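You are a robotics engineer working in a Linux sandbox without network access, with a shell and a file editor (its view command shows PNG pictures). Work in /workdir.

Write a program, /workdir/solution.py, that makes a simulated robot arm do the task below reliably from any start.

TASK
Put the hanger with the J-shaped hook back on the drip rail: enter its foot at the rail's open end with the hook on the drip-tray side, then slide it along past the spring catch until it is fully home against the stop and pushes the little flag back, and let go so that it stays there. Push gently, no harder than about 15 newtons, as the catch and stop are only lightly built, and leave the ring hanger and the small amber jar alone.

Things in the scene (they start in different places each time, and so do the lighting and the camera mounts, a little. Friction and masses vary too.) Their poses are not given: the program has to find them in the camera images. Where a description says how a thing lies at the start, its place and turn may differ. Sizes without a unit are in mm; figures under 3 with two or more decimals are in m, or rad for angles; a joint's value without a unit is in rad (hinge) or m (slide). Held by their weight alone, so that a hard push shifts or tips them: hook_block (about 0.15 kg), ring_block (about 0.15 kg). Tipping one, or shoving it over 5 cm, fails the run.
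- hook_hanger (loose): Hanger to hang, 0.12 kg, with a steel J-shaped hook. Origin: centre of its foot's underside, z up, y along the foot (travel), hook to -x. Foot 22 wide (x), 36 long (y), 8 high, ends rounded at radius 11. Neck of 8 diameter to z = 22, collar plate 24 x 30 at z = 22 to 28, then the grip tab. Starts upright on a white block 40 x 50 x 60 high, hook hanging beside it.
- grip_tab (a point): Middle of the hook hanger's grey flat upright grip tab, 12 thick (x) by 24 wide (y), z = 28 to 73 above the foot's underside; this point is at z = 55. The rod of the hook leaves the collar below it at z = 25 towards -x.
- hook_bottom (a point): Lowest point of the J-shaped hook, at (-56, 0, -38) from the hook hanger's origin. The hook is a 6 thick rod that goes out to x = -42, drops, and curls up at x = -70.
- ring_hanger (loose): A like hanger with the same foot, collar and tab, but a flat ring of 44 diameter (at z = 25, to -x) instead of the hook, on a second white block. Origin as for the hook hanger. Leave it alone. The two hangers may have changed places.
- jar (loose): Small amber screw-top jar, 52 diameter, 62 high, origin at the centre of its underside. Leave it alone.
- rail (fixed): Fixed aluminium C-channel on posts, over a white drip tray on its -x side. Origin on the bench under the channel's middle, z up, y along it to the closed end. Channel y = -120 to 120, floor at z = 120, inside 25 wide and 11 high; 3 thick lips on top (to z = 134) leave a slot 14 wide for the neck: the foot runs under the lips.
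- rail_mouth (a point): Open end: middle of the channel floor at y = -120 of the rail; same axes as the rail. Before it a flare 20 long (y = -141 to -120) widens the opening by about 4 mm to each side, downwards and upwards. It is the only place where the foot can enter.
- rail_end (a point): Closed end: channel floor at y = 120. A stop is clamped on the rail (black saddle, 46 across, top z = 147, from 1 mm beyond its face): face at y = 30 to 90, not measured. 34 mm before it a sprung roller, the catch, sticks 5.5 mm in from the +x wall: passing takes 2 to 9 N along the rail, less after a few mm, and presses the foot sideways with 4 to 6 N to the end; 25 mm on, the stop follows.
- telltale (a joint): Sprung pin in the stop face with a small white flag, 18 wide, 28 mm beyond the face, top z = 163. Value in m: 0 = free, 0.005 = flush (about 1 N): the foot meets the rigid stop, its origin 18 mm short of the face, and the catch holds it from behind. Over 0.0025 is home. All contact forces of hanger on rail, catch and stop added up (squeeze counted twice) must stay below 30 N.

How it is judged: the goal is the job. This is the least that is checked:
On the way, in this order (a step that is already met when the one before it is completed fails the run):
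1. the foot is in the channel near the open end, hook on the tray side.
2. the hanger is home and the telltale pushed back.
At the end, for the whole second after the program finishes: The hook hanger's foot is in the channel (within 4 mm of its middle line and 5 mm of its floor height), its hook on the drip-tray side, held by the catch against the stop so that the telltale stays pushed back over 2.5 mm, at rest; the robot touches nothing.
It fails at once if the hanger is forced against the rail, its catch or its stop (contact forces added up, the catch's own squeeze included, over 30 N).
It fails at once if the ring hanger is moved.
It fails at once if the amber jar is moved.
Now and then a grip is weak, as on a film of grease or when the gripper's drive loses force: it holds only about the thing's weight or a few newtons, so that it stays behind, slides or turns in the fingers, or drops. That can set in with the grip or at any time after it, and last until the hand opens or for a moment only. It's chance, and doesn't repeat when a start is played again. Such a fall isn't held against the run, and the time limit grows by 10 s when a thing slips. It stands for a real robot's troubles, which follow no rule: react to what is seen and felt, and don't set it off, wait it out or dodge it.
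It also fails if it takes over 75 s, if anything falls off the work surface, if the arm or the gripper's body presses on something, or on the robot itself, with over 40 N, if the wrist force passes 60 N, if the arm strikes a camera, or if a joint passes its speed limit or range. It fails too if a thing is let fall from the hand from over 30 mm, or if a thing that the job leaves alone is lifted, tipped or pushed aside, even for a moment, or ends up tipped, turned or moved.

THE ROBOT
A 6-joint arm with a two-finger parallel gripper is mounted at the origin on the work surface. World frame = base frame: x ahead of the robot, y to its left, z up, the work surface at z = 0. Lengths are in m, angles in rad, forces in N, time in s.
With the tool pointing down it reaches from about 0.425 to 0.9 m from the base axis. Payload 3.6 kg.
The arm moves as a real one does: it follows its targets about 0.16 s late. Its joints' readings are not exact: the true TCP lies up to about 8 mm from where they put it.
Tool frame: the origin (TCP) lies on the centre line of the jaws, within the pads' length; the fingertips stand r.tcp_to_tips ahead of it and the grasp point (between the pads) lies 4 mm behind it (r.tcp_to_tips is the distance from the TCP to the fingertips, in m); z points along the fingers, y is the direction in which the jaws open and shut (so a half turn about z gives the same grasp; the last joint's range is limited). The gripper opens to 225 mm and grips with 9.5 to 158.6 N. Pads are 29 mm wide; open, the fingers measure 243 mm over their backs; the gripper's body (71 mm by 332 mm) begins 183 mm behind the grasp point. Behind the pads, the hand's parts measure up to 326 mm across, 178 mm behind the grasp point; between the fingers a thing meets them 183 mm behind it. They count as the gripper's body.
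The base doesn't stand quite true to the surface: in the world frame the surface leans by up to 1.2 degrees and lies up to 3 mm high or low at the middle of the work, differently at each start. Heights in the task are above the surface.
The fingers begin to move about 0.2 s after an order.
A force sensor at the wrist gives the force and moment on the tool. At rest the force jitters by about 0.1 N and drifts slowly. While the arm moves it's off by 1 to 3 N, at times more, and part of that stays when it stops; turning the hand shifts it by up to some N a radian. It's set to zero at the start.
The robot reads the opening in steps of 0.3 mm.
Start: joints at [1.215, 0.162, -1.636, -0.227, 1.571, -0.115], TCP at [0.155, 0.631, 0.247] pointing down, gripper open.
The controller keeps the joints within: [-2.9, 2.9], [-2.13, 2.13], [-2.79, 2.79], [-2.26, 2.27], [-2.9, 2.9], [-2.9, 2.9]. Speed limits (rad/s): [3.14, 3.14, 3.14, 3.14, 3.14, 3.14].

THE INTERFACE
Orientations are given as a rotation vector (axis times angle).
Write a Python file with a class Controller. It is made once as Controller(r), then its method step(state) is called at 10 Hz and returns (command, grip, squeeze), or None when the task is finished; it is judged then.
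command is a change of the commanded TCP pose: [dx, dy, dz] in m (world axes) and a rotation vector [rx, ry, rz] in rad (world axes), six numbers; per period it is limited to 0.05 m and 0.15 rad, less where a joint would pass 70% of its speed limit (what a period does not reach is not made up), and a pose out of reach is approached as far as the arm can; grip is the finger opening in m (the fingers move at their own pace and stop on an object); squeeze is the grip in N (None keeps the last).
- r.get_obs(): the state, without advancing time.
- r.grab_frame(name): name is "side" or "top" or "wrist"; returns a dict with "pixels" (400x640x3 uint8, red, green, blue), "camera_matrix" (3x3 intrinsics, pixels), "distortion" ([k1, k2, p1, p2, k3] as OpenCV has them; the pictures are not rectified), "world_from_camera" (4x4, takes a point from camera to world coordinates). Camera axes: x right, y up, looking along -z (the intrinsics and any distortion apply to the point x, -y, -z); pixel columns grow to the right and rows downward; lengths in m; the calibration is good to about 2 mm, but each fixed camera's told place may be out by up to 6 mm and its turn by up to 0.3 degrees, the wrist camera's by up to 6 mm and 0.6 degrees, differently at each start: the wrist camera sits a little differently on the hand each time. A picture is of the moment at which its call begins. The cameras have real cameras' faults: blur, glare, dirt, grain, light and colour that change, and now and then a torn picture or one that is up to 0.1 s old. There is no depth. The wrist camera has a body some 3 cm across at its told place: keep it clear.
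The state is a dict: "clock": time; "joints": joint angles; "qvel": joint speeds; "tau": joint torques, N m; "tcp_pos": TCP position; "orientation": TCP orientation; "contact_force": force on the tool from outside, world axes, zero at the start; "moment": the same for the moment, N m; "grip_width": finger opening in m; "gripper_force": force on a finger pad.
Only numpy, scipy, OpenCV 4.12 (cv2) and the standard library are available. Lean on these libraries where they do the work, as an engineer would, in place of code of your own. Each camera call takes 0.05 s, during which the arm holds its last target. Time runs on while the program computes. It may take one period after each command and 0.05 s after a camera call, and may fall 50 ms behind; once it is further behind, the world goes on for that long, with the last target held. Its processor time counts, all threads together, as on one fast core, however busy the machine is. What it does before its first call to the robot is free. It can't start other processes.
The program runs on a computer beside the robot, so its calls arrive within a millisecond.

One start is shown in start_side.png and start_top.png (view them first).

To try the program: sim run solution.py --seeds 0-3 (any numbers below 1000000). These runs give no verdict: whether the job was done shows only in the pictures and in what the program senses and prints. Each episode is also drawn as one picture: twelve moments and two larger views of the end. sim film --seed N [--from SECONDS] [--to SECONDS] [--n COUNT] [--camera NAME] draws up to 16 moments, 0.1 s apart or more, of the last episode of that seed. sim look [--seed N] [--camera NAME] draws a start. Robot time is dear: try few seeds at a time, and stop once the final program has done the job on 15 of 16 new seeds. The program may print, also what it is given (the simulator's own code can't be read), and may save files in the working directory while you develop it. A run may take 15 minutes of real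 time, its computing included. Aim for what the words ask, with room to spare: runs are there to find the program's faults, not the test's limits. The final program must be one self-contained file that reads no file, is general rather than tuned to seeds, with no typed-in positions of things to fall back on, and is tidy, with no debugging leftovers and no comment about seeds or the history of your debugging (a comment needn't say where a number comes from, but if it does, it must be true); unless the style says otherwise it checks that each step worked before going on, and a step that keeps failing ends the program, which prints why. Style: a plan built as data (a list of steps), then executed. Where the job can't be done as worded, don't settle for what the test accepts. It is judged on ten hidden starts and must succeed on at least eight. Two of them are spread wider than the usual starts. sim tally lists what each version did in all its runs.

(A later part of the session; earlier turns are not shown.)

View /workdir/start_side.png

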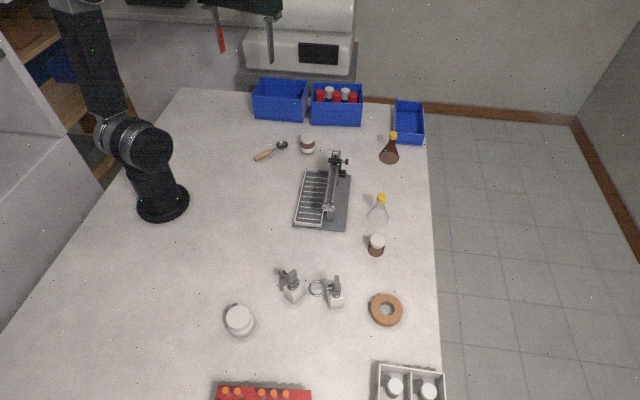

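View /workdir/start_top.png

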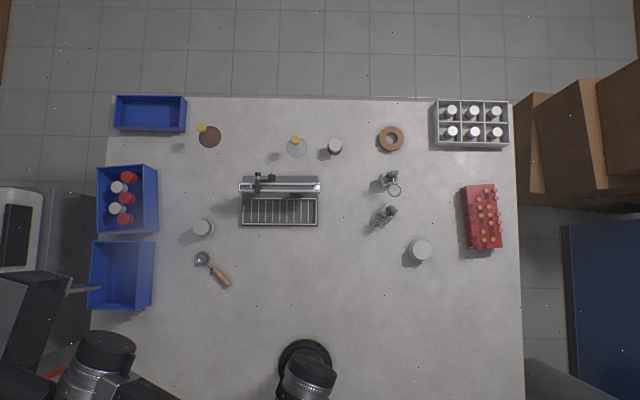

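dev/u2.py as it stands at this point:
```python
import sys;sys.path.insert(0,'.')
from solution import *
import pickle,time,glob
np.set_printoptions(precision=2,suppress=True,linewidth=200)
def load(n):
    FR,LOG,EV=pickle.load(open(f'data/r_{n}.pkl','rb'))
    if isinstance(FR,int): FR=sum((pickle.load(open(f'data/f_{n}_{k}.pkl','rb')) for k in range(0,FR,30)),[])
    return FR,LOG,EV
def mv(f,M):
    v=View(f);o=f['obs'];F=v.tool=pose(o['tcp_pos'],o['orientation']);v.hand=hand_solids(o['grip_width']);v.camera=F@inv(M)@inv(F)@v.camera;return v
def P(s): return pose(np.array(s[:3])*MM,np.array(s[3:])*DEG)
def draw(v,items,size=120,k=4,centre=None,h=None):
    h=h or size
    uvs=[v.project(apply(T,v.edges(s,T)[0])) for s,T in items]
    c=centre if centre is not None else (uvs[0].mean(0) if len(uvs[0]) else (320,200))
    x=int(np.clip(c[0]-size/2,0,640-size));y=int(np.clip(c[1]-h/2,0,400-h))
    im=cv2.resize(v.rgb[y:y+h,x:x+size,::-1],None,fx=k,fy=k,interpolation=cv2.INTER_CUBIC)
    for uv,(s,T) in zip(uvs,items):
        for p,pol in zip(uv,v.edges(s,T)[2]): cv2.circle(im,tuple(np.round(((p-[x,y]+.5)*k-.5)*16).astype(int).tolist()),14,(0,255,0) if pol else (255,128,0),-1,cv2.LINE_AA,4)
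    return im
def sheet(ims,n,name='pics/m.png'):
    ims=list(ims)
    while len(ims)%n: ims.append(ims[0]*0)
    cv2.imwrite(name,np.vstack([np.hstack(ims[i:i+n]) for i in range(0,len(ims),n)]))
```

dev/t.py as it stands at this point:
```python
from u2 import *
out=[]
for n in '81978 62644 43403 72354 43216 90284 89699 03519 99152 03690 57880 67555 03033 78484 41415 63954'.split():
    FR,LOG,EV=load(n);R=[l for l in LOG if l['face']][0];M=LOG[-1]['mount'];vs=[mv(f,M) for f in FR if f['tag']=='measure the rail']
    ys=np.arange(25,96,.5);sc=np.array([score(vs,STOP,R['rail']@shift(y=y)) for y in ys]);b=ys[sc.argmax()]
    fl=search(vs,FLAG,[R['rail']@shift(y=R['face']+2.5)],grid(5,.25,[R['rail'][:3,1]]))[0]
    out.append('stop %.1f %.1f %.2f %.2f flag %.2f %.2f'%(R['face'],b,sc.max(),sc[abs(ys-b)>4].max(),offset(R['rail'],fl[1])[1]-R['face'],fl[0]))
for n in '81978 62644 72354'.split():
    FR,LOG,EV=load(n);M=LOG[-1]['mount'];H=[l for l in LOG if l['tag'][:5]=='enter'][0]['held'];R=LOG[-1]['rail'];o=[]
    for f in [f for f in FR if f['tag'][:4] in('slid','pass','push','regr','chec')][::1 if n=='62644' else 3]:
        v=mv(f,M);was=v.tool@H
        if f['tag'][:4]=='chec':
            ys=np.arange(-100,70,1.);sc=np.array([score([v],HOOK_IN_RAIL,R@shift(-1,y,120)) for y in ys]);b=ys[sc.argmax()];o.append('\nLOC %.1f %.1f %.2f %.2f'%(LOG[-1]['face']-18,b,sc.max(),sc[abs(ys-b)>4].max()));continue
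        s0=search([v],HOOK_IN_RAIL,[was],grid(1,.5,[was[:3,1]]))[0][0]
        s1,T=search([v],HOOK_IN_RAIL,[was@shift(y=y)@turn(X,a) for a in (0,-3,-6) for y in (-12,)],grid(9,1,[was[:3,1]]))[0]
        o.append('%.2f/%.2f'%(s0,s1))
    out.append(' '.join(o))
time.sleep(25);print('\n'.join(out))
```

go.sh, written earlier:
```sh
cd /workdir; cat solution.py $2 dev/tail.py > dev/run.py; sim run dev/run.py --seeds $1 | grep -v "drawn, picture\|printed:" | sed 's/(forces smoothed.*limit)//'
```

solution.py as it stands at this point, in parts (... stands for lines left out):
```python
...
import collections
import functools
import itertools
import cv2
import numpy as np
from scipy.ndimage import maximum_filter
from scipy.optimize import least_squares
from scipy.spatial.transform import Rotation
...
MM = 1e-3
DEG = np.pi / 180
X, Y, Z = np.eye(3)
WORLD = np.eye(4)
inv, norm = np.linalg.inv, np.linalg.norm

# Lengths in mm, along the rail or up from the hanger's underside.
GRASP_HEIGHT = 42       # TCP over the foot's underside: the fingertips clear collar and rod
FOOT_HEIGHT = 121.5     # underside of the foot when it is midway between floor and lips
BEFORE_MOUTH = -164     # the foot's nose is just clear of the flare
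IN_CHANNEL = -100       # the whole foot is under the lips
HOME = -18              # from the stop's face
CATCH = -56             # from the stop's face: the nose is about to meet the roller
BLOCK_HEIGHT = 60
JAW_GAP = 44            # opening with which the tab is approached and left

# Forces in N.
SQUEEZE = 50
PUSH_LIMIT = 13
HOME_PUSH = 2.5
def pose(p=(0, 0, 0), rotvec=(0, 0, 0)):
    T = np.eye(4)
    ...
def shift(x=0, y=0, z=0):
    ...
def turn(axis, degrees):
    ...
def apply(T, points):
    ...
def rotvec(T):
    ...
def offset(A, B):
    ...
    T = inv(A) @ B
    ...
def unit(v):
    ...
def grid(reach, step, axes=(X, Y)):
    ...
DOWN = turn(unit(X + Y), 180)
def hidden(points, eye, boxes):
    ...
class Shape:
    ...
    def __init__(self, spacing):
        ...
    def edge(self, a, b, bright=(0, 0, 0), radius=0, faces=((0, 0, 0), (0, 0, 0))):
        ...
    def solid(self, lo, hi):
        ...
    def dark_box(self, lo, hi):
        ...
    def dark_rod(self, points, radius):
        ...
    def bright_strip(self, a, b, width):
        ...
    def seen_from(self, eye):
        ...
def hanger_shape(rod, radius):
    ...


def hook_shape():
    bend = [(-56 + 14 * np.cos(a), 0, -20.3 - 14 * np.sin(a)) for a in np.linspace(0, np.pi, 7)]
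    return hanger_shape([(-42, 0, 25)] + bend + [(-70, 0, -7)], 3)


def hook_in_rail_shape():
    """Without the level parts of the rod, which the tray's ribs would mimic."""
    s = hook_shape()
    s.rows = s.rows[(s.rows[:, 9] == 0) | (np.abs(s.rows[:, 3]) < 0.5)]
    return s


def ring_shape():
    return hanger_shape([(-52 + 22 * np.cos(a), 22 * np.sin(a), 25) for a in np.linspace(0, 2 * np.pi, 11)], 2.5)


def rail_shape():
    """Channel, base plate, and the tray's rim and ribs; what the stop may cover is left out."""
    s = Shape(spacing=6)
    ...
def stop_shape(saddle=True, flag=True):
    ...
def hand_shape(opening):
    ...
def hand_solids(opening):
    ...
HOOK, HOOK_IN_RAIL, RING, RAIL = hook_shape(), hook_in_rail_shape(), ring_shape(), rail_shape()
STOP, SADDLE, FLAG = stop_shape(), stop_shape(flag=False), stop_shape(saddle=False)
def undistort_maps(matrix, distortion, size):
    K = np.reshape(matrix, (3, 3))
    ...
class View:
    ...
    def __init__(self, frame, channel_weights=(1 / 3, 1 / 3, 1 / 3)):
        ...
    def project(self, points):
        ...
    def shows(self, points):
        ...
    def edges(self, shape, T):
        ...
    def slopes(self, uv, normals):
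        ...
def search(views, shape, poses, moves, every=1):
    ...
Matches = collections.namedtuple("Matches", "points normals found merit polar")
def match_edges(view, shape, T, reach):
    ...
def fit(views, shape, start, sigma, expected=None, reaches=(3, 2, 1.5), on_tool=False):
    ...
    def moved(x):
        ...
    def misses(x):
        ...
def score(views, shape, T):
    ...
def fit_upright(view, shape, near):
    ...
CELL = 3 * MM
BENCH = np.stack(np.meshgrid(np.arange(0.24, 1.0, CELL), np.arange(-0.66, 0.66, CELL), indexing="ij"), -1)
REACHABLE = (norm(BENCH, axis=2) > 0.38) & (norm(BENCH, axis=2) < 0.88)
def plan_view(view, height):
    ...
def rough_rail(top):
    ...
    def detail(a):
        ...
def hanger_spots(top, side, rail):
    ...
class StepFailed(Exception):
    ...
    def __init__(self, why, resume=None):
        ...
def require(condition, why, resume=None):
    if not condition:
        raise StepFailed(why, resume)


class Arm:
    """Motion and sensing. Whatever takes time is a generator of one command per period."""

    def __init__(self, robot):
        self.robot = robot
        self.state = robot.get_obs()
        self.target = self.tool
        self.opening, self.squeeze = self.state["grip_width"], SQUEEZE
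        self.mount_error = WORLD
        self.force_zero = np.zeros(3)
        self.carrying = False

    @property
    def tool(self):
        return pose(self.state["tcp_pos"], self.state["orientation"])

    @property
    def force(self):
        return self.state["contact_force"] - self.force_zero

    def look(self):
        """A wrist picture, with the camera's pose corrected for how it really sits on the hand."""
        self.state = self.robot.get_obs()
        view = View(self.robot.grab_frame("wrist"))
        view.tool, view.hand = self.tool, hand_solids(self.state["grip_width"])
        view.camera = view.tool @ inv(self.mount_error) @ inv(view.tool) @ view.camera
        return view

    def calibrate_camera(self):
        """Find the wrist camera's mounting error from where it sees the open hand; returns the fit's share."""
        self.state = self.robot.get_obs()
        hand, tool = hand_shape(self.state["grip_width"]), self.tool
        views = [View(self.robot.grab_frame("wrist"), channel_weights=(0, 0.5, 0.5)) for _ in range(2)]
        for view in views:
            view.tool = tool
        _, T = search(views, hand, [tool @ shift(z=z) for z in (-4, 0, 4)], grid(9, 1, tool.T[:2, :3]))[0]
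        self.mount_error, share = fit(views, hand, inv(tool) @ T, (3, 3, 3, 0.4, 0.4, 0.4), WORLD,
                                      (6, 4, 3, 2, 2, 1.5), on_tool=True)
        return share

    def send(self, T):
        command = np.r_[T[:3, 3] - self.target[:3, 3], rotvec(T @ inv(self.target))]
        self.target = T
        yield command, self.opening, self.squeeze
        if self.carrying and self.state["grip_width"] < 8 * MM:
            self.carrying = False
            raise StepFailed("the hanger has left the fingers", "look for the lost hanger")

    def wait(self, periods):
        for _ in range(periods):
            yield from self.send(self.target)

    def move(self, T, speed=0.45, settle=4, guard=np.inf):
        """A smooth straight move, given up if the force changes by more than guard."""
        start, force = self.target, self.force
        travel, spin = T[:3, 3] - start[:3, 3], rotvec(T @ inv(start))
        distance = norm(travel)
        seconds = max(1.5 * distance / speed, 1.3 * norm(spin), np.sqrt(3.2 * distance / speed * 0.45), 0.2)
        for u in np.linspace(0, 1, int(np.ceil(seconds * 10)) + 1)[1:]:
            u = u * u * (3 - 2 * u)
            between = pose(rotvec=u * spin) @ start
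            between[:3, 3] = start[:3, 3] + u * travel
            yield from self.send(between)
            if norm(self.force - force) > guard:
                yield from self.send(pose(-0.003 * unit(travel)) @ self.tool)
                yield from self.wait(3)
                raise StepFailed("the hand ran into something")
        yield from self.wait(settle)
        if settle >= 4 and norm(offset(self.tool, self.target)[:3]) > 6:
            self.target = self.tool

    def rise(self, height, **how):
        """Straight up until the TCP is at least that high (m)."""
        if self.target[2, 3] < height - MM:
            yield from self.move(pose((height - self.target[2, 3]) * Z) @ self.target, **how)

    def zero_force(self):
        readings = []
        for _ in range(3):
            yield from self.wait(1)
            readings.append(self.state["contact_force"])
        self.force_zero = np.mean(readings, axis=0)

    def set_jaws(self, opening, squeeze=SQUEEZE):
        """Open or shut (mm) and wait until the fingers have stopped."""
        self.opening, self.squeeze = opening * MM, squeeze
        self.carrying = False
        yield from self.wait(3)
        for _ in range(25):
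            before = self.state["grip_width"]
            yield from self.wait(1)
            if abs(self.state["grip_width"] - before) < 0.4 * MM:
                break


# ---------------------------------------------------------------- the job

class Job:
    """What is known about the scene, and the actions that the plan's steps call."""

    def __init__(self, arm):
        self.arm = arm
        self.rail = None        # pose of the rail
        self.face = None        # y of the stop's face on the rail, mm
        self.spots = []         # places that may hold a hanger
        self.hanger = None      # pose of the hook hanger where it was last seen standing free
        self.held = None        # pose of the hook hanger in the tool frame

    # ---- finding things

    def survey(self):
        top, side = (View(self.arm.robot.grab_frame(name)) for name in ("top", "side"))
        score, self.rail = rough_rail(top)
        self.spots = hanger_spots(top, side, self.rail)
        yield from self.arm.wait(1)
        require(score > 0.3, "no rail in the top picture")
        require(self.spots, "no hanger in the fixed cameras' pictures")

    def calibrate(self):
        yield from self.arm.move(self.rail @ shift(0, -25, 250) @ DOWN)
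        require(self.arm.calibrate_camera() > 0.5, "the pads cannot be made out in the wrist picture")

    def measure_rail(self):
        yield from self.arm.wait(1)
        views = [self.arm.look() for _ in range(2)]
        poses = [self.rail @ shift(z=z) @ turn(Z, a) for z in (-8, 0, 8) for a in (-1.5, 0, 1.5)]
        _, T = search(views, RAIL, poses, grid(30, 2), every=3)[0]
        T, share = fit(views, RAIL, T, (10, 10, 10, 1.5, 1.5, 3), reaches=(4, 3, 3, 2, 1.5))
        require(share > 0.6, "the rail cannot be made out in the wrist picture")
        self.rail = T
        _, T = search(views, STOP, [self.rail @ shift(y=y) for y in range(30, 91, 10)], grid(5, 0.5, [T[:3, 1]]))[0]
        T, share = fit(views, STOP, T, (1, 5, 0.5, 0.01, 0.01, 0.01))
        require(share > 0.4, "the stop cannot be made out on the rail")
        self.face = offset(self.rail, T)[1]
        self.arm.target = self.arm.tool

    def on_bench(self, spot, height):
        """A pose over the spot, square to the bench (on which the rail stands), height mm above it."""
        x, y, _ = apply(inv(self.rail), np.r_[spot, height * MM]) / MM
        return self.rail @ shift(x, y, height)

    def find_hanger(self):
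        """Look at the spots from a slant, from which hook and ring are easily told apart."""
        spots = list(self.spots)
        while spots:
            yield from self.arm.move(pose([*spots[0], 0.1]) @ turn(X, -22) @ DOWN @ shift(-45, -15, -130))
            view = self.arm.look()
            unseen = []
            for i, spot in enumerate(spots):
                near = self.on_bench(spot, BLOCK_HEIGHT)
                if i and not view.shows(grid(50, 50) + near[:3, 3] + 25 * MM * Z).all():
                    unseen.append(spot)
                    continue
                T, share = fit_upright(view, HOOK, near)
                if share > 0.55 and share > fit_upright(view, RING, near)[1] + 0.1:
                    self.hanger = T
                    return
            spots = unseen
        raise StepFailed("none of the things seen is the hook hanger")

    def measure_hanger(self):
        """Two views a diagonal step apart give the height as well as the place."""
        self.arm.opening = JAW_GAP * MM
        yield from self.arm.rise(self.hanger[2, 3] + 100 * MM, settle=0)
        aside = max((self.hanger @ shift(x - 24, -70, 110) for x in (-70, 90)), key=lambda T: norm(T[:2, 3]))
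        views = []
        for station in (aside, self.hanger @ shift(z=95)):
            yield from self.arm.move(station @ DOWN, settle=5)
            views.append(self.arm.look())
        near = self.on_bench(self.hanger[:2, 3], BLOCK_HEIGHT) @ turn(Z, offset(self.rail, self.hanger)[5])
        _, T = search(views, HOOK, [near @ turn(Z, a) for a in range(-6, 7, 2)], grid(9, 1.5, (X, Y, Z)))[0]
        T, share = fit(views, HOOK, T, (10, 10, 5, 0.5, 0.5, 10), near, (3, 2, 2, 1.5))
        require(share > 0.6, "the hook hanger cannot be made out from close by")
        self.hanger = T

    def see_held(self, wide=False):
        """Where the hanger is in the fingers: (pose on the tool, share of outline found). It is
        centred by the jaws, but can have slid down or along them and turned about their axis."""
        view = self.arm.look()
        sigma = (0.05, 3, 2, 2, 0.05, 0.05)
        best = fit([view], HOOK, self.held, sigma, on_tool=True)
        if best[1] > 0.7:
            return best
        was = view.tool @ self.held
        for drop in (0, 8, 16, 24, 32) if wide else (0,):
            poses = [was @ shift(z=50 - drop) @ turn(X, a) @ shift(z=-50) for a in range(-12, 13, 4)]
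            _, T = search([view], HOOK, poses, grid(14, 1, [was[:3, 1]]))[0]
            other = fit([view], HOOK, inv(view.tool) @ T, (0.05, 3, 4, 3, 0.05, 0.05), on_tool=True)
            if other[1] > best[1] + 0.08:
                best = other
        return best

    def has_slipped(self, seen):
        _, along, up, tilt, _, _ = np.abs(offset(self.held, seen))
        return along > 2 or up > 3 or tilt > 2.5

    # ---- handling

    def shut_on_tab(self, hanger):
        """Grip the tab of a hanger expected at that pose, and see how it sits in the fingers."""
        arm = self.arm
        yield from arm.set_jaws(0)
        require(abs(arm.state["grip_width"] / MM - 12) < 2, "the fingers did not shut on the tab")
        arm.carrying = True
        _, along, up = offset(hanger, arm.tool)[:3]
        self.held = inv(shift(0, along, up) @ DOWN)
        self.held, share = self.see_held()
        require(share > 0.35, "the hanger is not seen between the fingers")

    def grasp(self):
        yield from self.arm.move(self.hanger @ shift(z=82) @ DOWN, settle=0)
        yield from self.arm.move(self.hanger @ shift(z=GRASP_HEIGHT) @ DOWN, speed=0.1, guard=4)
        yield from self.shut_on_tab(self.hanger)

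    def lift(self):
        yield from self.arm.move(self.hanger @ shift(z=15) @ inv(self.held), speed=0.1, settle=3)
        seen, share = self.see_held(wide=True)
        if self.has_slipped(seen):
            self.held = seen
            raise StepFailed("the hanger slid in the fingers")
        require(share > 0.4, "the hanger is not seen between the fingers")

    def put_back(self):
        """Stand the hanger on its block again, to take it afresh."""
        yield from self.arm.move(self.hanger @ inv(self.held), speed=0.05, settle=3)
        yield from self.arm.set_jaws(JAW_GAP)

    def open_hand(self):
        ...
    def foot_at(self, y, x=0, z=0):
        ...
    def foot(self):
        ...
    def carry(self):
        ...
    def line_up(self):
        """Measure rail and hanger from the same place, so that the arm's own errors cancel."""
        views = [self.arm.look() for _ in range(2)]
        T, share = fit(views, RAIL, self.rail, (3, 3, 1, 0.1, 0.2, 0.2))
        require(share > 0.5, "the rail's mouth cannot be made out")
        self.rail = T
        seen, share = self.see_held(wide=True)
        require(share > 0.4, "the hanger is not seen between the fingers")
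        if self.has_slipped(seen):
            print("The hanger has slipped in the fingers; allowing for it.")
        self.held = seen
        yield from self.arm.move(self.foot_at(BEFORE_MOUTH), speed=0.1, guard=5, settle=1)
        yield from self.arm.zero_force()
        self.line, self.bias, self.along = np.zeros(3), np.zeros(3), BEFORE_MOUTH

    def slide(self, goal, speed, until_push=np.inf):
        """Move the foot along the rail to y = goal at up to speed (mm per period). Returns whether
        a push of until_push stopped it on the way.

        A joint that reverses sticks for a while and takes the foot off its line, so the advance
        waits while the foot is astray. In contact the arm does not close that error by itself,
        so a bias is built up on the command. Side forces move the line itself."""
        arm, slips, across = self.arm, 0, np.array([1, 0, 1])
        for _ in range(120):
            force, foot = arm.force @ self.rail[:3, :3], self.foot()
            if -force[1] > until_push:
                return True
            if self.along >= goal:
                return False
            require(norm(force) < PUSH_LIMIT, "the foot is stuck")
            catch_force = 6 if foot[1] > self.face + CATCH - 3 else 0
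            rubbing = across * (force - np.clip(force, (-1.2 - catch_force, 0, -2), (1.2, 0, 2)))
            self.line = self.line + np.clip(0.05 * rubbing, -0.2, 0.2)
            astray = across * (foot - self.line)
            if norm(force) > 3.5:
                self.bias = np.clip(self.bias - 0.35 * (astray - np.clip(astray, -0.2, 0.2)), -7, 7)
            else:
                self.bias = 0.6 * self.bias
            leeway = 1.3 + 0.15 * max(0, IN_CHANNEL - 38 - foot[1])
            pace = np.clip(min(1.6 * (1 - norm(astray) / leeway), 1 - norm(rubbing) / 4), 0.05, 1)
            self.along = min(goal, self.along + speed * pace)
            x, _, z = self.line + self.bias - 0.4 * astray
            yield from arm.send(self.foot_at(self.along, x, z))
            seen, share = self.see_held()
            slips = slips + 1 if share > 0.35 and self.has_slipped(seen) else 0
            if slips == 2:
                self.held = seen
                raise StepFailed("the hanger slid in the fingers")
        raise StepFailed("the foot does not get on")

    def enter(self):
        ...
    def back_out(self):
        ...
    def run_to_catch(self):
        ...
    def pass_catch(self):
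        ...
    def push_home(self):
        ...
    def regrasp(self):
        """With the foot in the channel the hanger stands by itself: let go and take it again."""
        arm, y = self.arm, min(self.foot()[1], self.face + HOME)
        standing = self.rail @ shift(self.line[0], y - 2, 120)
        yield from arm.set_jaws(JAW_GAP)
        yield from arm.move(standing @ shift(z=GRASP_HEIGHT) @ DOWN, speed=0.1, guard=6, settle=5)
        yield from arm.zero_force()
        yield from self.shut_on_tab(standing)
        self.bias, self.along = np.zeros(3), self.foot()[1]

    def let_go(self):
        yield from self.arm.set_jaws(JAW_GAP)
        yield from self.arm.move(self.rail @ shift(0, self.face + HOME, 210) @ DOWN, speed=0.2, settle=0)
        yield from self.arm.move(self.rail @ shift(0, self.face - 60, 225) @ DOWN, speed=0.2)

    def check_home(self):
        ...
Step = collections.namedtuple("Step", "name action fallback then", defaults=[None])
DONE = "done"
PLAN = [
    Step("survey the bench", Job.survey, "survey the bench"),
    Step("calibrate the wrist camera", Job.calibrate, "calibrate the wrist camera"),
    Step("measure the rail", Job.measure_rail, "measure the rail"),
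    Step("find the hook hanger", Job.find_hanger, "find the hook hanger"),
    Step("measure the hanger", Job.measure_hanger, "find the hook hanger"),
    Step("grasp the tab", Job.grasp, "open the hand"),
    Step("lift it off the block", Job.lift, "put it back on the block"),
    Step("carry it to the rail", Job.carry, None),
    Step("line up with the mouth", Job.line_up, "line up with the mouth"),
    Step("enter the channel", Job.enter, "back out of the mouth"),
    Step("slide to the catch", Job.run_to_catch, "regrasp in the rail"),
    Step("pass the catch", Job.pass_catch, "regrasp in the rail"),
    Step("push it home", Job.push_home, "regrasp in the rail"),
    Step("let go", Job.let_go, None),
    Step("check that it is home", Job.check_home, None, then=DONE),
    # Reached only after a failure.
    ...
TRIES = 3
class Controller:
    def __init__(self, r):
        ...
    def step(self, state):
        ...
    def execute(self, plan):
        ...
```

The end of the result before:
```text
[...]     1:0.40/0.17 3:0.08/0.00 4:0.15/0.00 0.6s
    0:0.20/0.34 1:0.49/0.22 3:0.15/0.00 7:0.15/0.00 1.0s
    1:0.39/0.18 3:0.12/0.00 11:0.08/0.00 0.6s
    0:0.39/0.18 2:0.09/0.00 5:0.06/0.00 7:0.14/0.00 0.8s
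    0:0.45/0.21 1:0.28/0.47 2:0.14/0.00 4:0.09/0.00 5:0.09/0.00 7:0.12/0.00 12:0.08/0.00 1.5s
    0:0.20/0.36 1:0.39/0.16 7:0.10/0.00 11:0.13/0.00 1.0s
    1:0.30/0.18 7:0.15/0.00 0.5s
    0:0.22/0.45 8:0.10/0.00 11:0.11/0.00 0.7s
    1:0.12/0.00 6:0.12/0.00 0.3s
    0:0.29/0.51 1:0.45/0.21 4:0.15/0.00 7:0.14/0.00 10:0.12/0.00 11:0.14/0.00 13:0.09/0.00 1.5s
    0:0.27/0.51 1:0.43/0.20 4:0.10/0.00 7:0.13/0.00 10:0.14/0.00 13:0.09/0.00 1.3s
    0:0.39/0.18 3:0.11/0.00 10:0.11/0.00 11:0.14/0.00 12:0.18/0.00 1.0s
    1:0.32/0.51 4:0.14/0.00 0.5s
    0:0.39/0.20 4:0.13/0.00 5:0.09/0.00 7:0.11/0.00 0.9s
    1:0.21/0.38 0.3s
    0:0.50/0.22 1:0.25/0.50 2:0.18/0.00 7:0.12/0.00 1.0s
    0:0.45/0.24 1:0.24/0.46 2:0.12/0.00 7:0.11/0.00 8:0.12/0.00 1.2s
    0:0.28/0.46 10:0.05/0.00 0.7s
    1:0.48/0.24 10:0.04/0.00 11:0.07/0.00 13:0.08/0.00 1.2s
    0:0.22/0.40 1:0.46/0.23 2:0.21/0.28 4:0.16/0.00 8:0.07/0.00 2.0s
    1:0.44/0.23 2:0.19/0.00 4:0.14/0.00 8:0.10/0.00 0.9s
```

```bash
cd /workdir; cat > dev/t.py <<'E'
from u2 import *
def var(k):
    s=hook_shape();rod=s.rows[:,9]>0;tx=np.abs(s.rows[:,3])
    s.rows=s.rows[[(~rod)|(tx<.5),(~rod&(tx>.5))|(rod&(tx<.8)),(~rod&(tx>.5))|rod,(~rod&(tx>.5))|(rod&(tx<.99))][k]];return s
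for n in '81978 62644 72354'.split():
    FR,LOG,EV=load(n);M=LOG[-1]['mount'];H=[l for l in LOG if l['tag'][:5]=='enter'][0]['held'];R=LOG[-1]['rail']
    fs=[f for f in FR if f['tag'][:4] in('slid','pass','push','regr','chec')]
    for f in (fs[1::9]+fs[-3:-1] if n!='62644' else fs[1:]):
        v=mv(f,M);y0=offset(R,v.tool@H)[1] if f['tag'][:4]!='chec' else LOG[-1]['face']-18;o=[]
        for k in range(4):
            S=var(k);ys=np.arange(-45,20,1.);sc=np.array([score([v],S,R@shift(0,y0+y,120.5)) for y in ys]);b=ys[sc.argmax()];o.append('%4.0f %.2f %.2f |'%(b,sc.max(),sc[abs(ys-b)>4].max()))
        print(n,f['tag'][:5],*o)
E
OMP_NUM_THREADS=1 python3 dev/t.py
```

```text
81978 slide   -1 0.19 0.05 |   -1 0.19 0.07 |    0 0.27 0.16 |    0 0.22 0.15 |
81978 slide    0 0.19 0.04 |    0 0.23 0.08 |    0 0.28 0.16 |    0 0.27 0.18 |
81978 pass     0 0.24 0.06 |   -1 0.25 0.07 |   -1 0.30 0.13 |   -1 0.28 0.13 |
81978 pass     0 0.24 0.06 |    0 0.23 0.08 |    0 0.28 0.16 |    0 0.26 0.15 |
81978 pass    -1 0.24 0.06 |    0 0.23 0.08 |    0 0.34 0.14 |    0 0.28 0.13 |
81978 pass     0 0.22 0.11 |    0 0.23 0.09 |    0 0.27 0.15 |    0 0.25 0.15 |
81978 check    2 0.17 0.12 |    1 0.30 0.21 |    6 0.32 0.32 |    1 0.31 0.22 |
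81978 push     0 0.20 0.08 |    0 0.25 0.15 |    0 0.27 0.19 |    0 0.25 0.18 |
81978 check    6 0.16 0.16 |    1 0.30 0.22 |    6 0.32 0.31 |    1 0.31 0.22 |
62644 slide    0 0.22 0.08 |    0 0.17 0.07 |    0 0.21 0.14 |    0 0.19 0.12 |
62644 slide    0 0.17 0.05 |    0 0.17 0.06 |    0 0.21 0.11 |    0 0.20 0.10 |
62644 slide    0 0.20 0.04 |    0 0.23 0.07 |    0 0.34 0.16 |    0 0.29 0.14 |
62644 slide    0 0.23 0.05 |    0 0.20 0.09 |    0 0.27 0.16 |    0 0.23 0.18 |
62644 slide    0 0.20 0.04 |    0 0.20 0.07 |    0 0.25 0.15 |    0 0.24 0.15 |
62644 regra    8 0.20 0.05 |    8 0.18 0.11 |    8 0.20 0.16 |    8 0.17 0.16 |
62644 slide    8 0.17 0.06 |    8 0.12 0.10 |  -35 0.18 0.16 |  -34 0.19 0.15 |
62644 slide    3 0.14 0.10 |    3 0.13 0.12 |  -38 0.18 0.18 |  -38 0.18 0.15 |
72354 slide    0 0.19 0.09 |    0 0.23 0.09 |    0 0.27 0.14 |    0 0.27 0.12 |
72354 slide    0 0.31 0.10 |    0 0.33 0.09 |    0 0.33 0.20 |    0 0.36 0.20 |
72354 slide    0 0.35 0.05 |   -1 0.36 0.07 |    0 0.39 0.13 |    0 0.37 0.12 |
72354 pass     0 0.32 0.05 |    0 0.34 0.10 |    0 0.35 0.12 |    0 0.34 0.12 |
72354 pass     0 0.27 0.07 |    0 0.29 0.08 |   -1 0.30 0.15 |    0 0.29 0.15 |
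72354 pass     0 0.26 0.09 |   -1 0.29 0.07 |   -1 0.31 0.16 |    0 0.29 0.12 |
72354 check    0 0.18 0.10 |    0 0.23 0.13 |    0 0.32 0.20 |    0 0.24 0.15 |
72354 push     0 0.22 0.05 |   -1 0.23 0.17 |   -1 0.29 0.18 |   -1 0.27 0.21 |
72354 check    0 0.18 0.10 |    0 0.23 0.13 |    0 0.32 0.20 |    0 0.24 0.15 |
```

```bash
cd /workdir; python3 - <<'E'
s=open('solution.py').read()
def rep(a,b):
    global s
    assert s.count(a)>=1,a
    s=s.replace(a,b)
def between(a,b,new):
    global s
    i=s.index(a);j=s.index(b,i);s=s[:i]+new+s[j:]
between('def hook_in_rail_shape','def ring_shape','''def hook_in_rail_shape():
    """Only the edges that tell its place along the rail and that the tray's ribs do not mimic."""
    s = hook_shape()
    crosswise, on_rod = np.abs(s.rows[:, 3]), s.rows[:, 9] > 0
    s.rows = s.rows[np.where(on_rod, crosswise < 0.8, crosswise > 0.5)]
    return s


''')
rep("        self.mount_error = WORLD\n","        self.mount = None   # the wrist camera's pose on the tool\n")
rep("        view.camera = view.tool @ inv(self.mount_error) @ inv(view.tool) @ view.camera\n","        view.camera = view.tool @ self.mount\n")
rep('''        self.mount_error, share = fit(views, hand, inv(tool) @ T, (3, 3, 3, 0.4, 0.4, 0.4), WORLD,
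                                      (6, 4, 3, 2, 2, 1.5), on_tool=True)
''','''        error, share = fit(views, hand, inv(tool) @ T, (3, 3, 3, 0.4, 0.4, 0.4), WORLD,
                           (6, 4, 3, 2, 2, 1.5), on_tool=True)
        self.mount = inv(error) @ inv(tool) @ views[0].camera
        self.mount_error = error
''')
rep("        self.force_zero = np.zeros(3)\n","        self.force_zero = np.zeros(3)\n        self.mount_error = WORLD\n")
rep('''        _, T = search(views, STOP, [self.rail @ shift(y=y) for y in range(30, 91, 10)], grid(5, 0.5, [T[:3, 1]]))[0]
        T, share = fit(views, STOP, T, (1, 5, 0.5, 0.01, 0.01, 0.01))
        require(share > 0.4, "the stop cannot be made out on the rail")
''','''        places = [self.rail @ shift(y=y) for y in range(30, 91, 10)]
        match, T = search(views, STOP, places, grid(5, 0.5, [T[:3, 1]]))[0]
        require(match > 0.15, "the stop cannot be made out on the rail")
        T, _ = fit(views, STOP, T, (1, 5, 0.5, 0.01, 0.01, 0.01))
''')
between('    def find_hanger','    def measure_hanger','''    def find_hanger(self):
        """Look at the spots from a slant, from which hook and ring are easily told apart. A clear
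        match is taken at once; a fair one only after a few views have shown nothing better."""
        for looks in itertools.count():
            best = max((match for match, _ in self.candidates), default=0)
            if best > 0.33 or (best > 0.22 and looks >= 2) or not self.spots:
                break
            yield from self.arm.move(pose([*self.spots[0], 0.1]) @ turn(X, -22) @ DOWN @ shift(-45, -15, -130))
            view = self.arm.look()
            places = [self.on_bench(spot, BLOCK_HEIGHT) for spot in self.spots]
            shown = [i for i, T in enumerate(places) if i == 0 or view.shows(grid(50, 50) + apply(T, 0.025 * Z)).all()]
            for i in shown:
                match, T = fit_upright(view, HOOK, places[i])
                if match > 0.17 and match > fit_upright(view, RING, T)[0]:
                    self.candidates.append((match, T))
                    if match > 0.33:
                        break
            self.spots = [spot for k, spot in enumerate(self.spots) if k not in shown or k > i]
        require(self.candidates, "none of the things seen is the hook hanger")
        self.candidates.sort(key=lambda candidate: candidate[0])
        _, self.hanger = self.candidates.pop()

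''')
rep('''        require(share > 0.6, "the hook hanger cannot be made out from close by")
''','''        match = score(views, HOOK, T)
        print('match',match,score(views, RING, T),share)
        require(match > 0.17 and match > score(views, RING, T), "from close by this is not the hook hanger")
''')
rep("        self.hanger = None ","        self.candidates = []    # (score, pose) of what looked like the hook hanger\n        self.hanger = None ")
between('    def see_held','    # ---- handling','''    def see_held(self):
        """Where the hanger is in the fingers: (pose on the tool, score). It is centred by the jaws,
        but can have slid down or along them and turned about their axis."""
        view = self.arm.look()
        T, share = fit([view], HOOK, self.held, (0.05, 3, 2, 2, 0.05, 0.05), on_tool=True)
        best = T, score([view], HOOK, view.tool @ T)
        if share < 0.7:
            was = view.tool @ self.held
            poses = [was @ shift(z=50 - drop) @ turn(X, a) @ shift(z=-50)
                     for drop in range(0, 36, 7) for a in range(-12, 13, 4)]
            for _, T in search([view], HOOK, poses, grid(12, 1, [was[:3, 1]]))[:2]:
                T, _ = fit([view], HOOK, inv(view.tool) @ T, (0.05, 3, 4, 3, 0.05, 0.05), on_tool=True)
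                match = score([view], HOOK, view.tool @ T)
                if match > best[1] + 0.05:
                    best = T, match
        return best

    def has_slipped(self, seen):
        _, along, up, tilt, _, _ = np.abs(offset(self.held, seen))
        return along > 2 or up > 3 or tilt > 2.5

    def looks_slipped(self):
        """Over the tray only a lag along the rail, the way the rail would make it slip, is looked for."""
        if self.foot()[1] < OVER_TRAY:
            seen, match = self.see_held()
            return match < 0.1 or self.has_slipped(seen)
        view = self.arm.look()
        was = view.tool @ self.held
        as_held, _ = search([view], HOOK_IN_RAIL, [was], grid(1.5, 0.5, [was[:3, 1]]))[0]
        lagging = [was @ shift(y=-12) @ turn(X, a) for a in (0, -3, -6)]
        return as_held < search([view], HOOK_IN_RAIL, lagging, grid(9, 1, [was[:3, 1]]))[0][0]

    def see_in_rail(self, low, high):
        """The pose of the hanger standing in the channel between y = low and high."""
        views = [self.arm.look() for _ in range(2)]
        places = [self.rail @ shift(self.line[0], y, 120) for y in np.arange(low, high, 5)]
        match, T = search(views, HOOK_IN_RAIL, places, grid(2.5, 0.5, [self.rail[:3, 1]]))[0]
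        require(match > 0.1, "the hanger is not seen in the rail")
        return T

''')
between('    def shut_on_tab','    def put_back','''    def shut_on_tab(self, hanger):
        """Grip the tab of a hanger seen at that pose."""
        arm = self.arm
        yield from arm.set_jaws(0)
        require(abs(arm.state["grip_width"] / MM - 12) < 2, "the fingers did not shut on the tab")
        arm.carrying = True
        _, along, up = offset(hanger, arm.tool)[:3]
        self.held = inv(shift(0, along, up) @ DOWN)

    def grasp(self):
        yield from self.arm.move(self.hanger @ shift(z=82) @ DOWN, settle=0)
        yield from self.arm.move(self.hanger @ shift(z=GRASP_HEIGHT) @ DOWN, speed=0.1, guard=4)
        yield from self.shut_on_tab(self.hanger)
        self.held, match = self.see_held()
        require(match > 0.1, "the hanger is not seen between the fingers")

    def lift(self):
        yield from self.arm.move(self.hanger @ shift(z=15) @ inv(self.held), speed=0.1, settle=3)
        seen, match = self.see_held()
        require(match > 0.1, "the hanger is not seen between the fingers")
        if self.has_slipped(seen):
            self.held = seen
            raise StepFailed("the hanger slid in the fingers")

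''')
rep('''        seen, share = self.see_held(wide=True)
        require(share > 0.4,''','''        seen, match = self.see_held()
        require(match > 0.1,''')
rep('''            seen, share = self.see_held()
            slips = slips + 1 if share > 0.35 and self.has_slipped(seen) else 0
            if slips == 2:
                self.held = seen
                raise StepFailed("the hanger slid in the fingers")
''','''            self.slips = self.slips + 1 if self.looks_slipped() else 0
            require(self.slips < 3, "the hanger slid in the fingers")
''')
rep("arm, slips, across = self.arm, 0, np.array([1, 0, 1])","arm, across = self.arm, np.array([1, 0, 1])")
rep("self.line, self.bias, self.along = np.zeros(3), np.zeros(3), BEFORE_MOUTH","self.line, self.bias, self.along, self.slips = np.zeros(3), np.zeros(3), BEFORE_MOUTH, 0")
between('''        arm, y = self.arm, min(self.foot''','    def let_go','''        arm, y = self.arm, self.foot()[1]
        yield from arm.set_jaws(JAW_GAP)
        standing = self.see_in_rail(max(y - 45, -125), min(y + 15, self.face + HOME + 3))
        yield from arm.move(standing @ shift(z=GRASP_HEIGHT) @ DOWN, speed=0.1, guard=6, settle=5)
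        yield from arm.zero_force()
        yield from self.shut_on_tab(standing)
        self.bias, self.along, self.slips = np.zeros(3), self.foot()[1], 0

''')
rep("IN_CHANNEL = -100 ","OVER_TRAY = -135        # from here on the camera sees the hook against the tray\nIN_CHANNEL = -100 ")
open('solution.py','w').write(s)
E
bash dev/go.sh 2-13 | cut -c1-330
```

```text
seed 2: ran (30.39 s, 1.04 s of it while the program computed)
  peaks : {'wrist_N': 8.35, 'joint_speed': 0.28}
    match 0.36536459308370184 0.1725150242486563 0.8014184397163121
    The flag stands 6.3 mm back.
    The hanger is home.
    ID 62644 | max|F| (array([-5.63, -6.26, -0.49]), array([0.58, 0.62, 2.43]), array([0., 0., 0.])) | survey@0.0 calibr@0.6 measur@3.3 find t@3.5 measur@5.2 grasp @7.9 lift i@10.1 carry @10.9 line u@14.3 enter @15.2 slide @18.3 pass t@21.6 push i@25.2 let go@26.5 check @28.8
seed 3: ran (35.51 s, 2.46 s of it while the program computed)
  peaks : {'wrist_N': 6.72, 'joint_speed': 0.4}
    match 0.3524365509352023 0.15443856396935346 0.6285714285714286
    29.4 s, pass the catch: the hanger slid in the fingers
    32.4 s, pass the catch: the hanger slid in the fingers
    33.2 s, regrasp in the rail: the hanger is not seen in the rail
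    33.7 s, regrasp in the rail: the hanger is not seen in the rail
    34.2 s, regrasp in the rail: the hanger is not seen in the rail
    Giving up: cannot regrasp in the rail.
    ID 43403 | max|F| (array([-5.86, -5.68, -2.53]), array([0.53, 0.48, 2.26]), array([ 0.,  0., -0.])) | survey@0.0 calibr@0.4 measur@2.9 find t@3.2 measur@8.8 grasp @13.1 lift i@15.3 carry @16.1 line u@19.6 enter @20.6 slide @24.0 pass t@26.7 regras@29.4 slide @32.0 pass t@32.0 regras@32.4 regras@33.2 regras@33.7
seed 4: ran (31.15 s, 0.95 s of it while the program computed)
  peaks : {'wrist_N': 8.72, 'joint_speed': 0.39}
    match 0.41968293151731473 0.1860485692428978 0.8057553956834532
    The flag stands 5.2 mm back.
    The hanger is home.
    ID 72354 | max|F| (array([-5.78, -6.58, -0.66]), array([0.47, 0.51, 4.05]), array([0.  , 0.  , 0.28])) | survey@0.0 calibr@0.6 measur@3.5 find t@3.7 measur@5.2 grasp @8.2 lift i@10.3 carry @11.2 line u@14.6 enter @15.6 slide @18.7 pass t@22.0 push i@25.9 let go@27.3 check @29.6
seed 5: ran (31.11 s, 1.06 s of it while the program computed)
  peaks : {'wrist_N': 10.48, 'joint_speed': 0.28}
    match 0.43140175020623817 0.204794162308989 0.8309859154929577
    The flag stands 5.3 mm back.
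    The hanger is home.
    ID 43216 | max|F| (array([-6.3 , -8.08, -1.28]), array([0.29, 0.47, 2.5 ]), array([0.  , 0.  , 0.03])) | survey@0.0 calibr@0.6 measur@3.1 find t@3.3 measur@5.6 grasp @8.7 lift i@10.8 carry @11.7 line u@15.6 enter @16.6 slide @19.7 pass t@22.1 push i@26.0 let go@27.2 check @29.5
seed 6: ran (32.27 s, 1.27 s of it while the program computed)
  peaks : {'wrist_N': 8.39, 'joint_speed': 0.36}
    match 0.38605334920349177 0.175303665609714 0.8014184397163121
    The flag stands 5.0 mm back.
    The hanger is home.
    ID 90284 | max|F| (array([-5.34, -6.05, -0.59]), array([0.6 , 0.73, 2.05]), array([0., 0., 0.])) | survey@0.0 calibr@0.5 measur@2.9 find t@3.2 measur@5.0 grasp @8.3 lift i@10.5 carry @11.3 line u@15.3 enter @16.3 slide @19.4 pass t@23.8 push i@27.5 let go@28.3 check @30.6
seed 7: ran (35.23 s, 1.27 s of it while the program computed)
  peaks : {'wrist_N': 11.76, 'joint_speed': 0.38}
    match 0.3729505902490389 0.17104592033614396 0.7142857142857143
    23.7 s, pass the catch: the hanger slid in the fingers
    30.3 s, pass the catch: the hanger slid in the fingers
    31.1 s, regrasp in the rail: the hanger is not seen in the rail
    33.8 s, pass the catch: the hanger slid in the fingers
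    Giving up: cannot pass the catch.
    ID 89699 | max|F| (array([-5.67, -4.25, -9.28]), array([1.4 , 0.95, 3.97]), array([0.01, 0.  , 0.3 ])) | survey@0.0 calibr@0.6 measur@2.9 find t@3.1 measur@5.0 grasp @8.2 lift i@10.3 carry @11.2 line u@15.0 enter @16.1 slide @19.3 pass t@22.5 regras@23.7 slide @26.3 pass t@26.3 regras@30.3 regras@31.1 slide @33.4 pass t@33.4
seed 8: ran (33.69 s, 0.99 s of it while the program computed)
  peaks : {'wrist_N': 8.42, 'joint_speed': 0.34}
    match 0.3994505270056654 0.1751735197903621 0.7357142857142858
    The flag stands 5.2 mm back.
    The hanger is home.
    ID 03519 | max|F| (array([-6.06, -6.32, -0.6 ]), array([0.54, 0.06, 4.9 ]), array([0.  , 0.  , 0.58])) | survey@0.0 calibr@0.6 measur@3.1 find t@3.3 measur@5.5 grasp @8.5 lift i@10.7 carry @11.5 line u@15.6 enter @16.6 slide @19.9 pass t@24.4 push i@28.3 let go@29.8 check @32.1
seed 9: ran (33.35 s, 1.55 s of it while the program computed)
  peaks : {'wrist_N': 9.71, 'joint_speed': 0.36}
    match 0.3667334085272317 0.15699456794279248 0.7857142857142857
    The flag stands 6.2 mm back.
    The hanger is home.
    ID 99152 | max|F| (array([-6.07, -7.69, -1.52]), array([0.33, 0.57, 0.87]), array([0., 0., 0.])) | survey@0.0 calibr@0.6 measur@3.4 find t@3.7 measur@5.3 grasp @8.7 lift i@10.8 carry @11.7 line u@14.7 enter @15.7 slide @18.6 pass t@22.4 push i@27.6 let go@29.5 check @31.8
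seed 10: ran (39.1 s, 2.3 s of it while the program computed)
  peaks : {'wrist_N': 7.91, 'joint_speed': 0.37}
    match 0.4000153893839359 0.17646917964853104 0.8013698630136986
    The flag stands 5.0 mm back.
    The hanger is home.
    ID 03690 | max|F| (array([-5.56, -4.23, -0.67]), array([0.4 , 0.47, 1.36]), array([0., 0., 0.])) | survey@0.0 calibr@0.5 measur@3.5 find t@3.8 measur@13.4 grasp @16.1 lift i@18.2 carry @19.1 line u@21.8 enter @22.8 slide @26.5 pass t@29.6 push i@33.5 let go@35.2 check @37.5
seed 11: ran (30.59 s, 1.29 s of it while the program computed)
  peaks : {'wrist_N': 9.43, 'joint_speed': 0.31}
    match 0.4416569929225795 0.22495772070750863 0.7702702702702703
    The flag stands 5.3 mm back.
    The hanger is home.
    ID 57880 | max|F| (array([-5.78, -8.05, -0.97]), array([0.4 , 0.62, 2.  ]), array([0., 0., 0.])) | survey@0.0 calibr@0.6 measur@3.2 find t@3.4 measur@5.4 grasp @8.5 lift i@10.6 carry @11.5 line u@14.9 enter @16.0 slide @19.1 pass t@21.6 push i@25.4 let go@26.8 check @29.1
seed 12: ran (33.27 s, 1.07 s of it while the program computed)
  peaks : {'wrist_N': 8.83, 'joint_speed': 0.34}
    match 0.3991894354408346 0.18939500225918376 0.75
    The flag stands 4.7 mm back.
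    The hanger is home.
    ID 67555 | max|F| (array([-5.86, -6.1 , -0.47]), array([0.46, 0.41, 6.83]), array([0.  , 0.  , 1.22])) | survey@0.0 calibr@0.7 measur@2.8 find t@3.1 measur@5.9 grasp @8.7 lift i@10.8 carry @11.7 line u@16.4 enter @17.5 slide @21.2 pass t@24.0 push i@28.1 let go@29.5 check @31.8
seed 13: ran (29.88 s, 0.83 s of it while the program computed)
  peaks : {'wrist_N': 7.5, 'joint_speed': 0.28}
    match 0.38331279943649066 0.182188055411376 0.8014184397163121
    The flag stands 4.8 mm back.
    The hanger is home.
    ID 03033 | max|F| (array([-5.65, -4.92, -1.34]), array([0.46, 0.37, 4.76]), array([0.  , 0.  , 0.26])) | survey@0.0 calibr@0.6 measur@3.2 find t@3.5 measur@5.2 grasp @7.8 lift i@9.9 carry @10.8 line u@14.0 enter @15.1 slide @18.3 pass t@20.7 push i@24.5 let go@26.0 check @28.3
12 run
```

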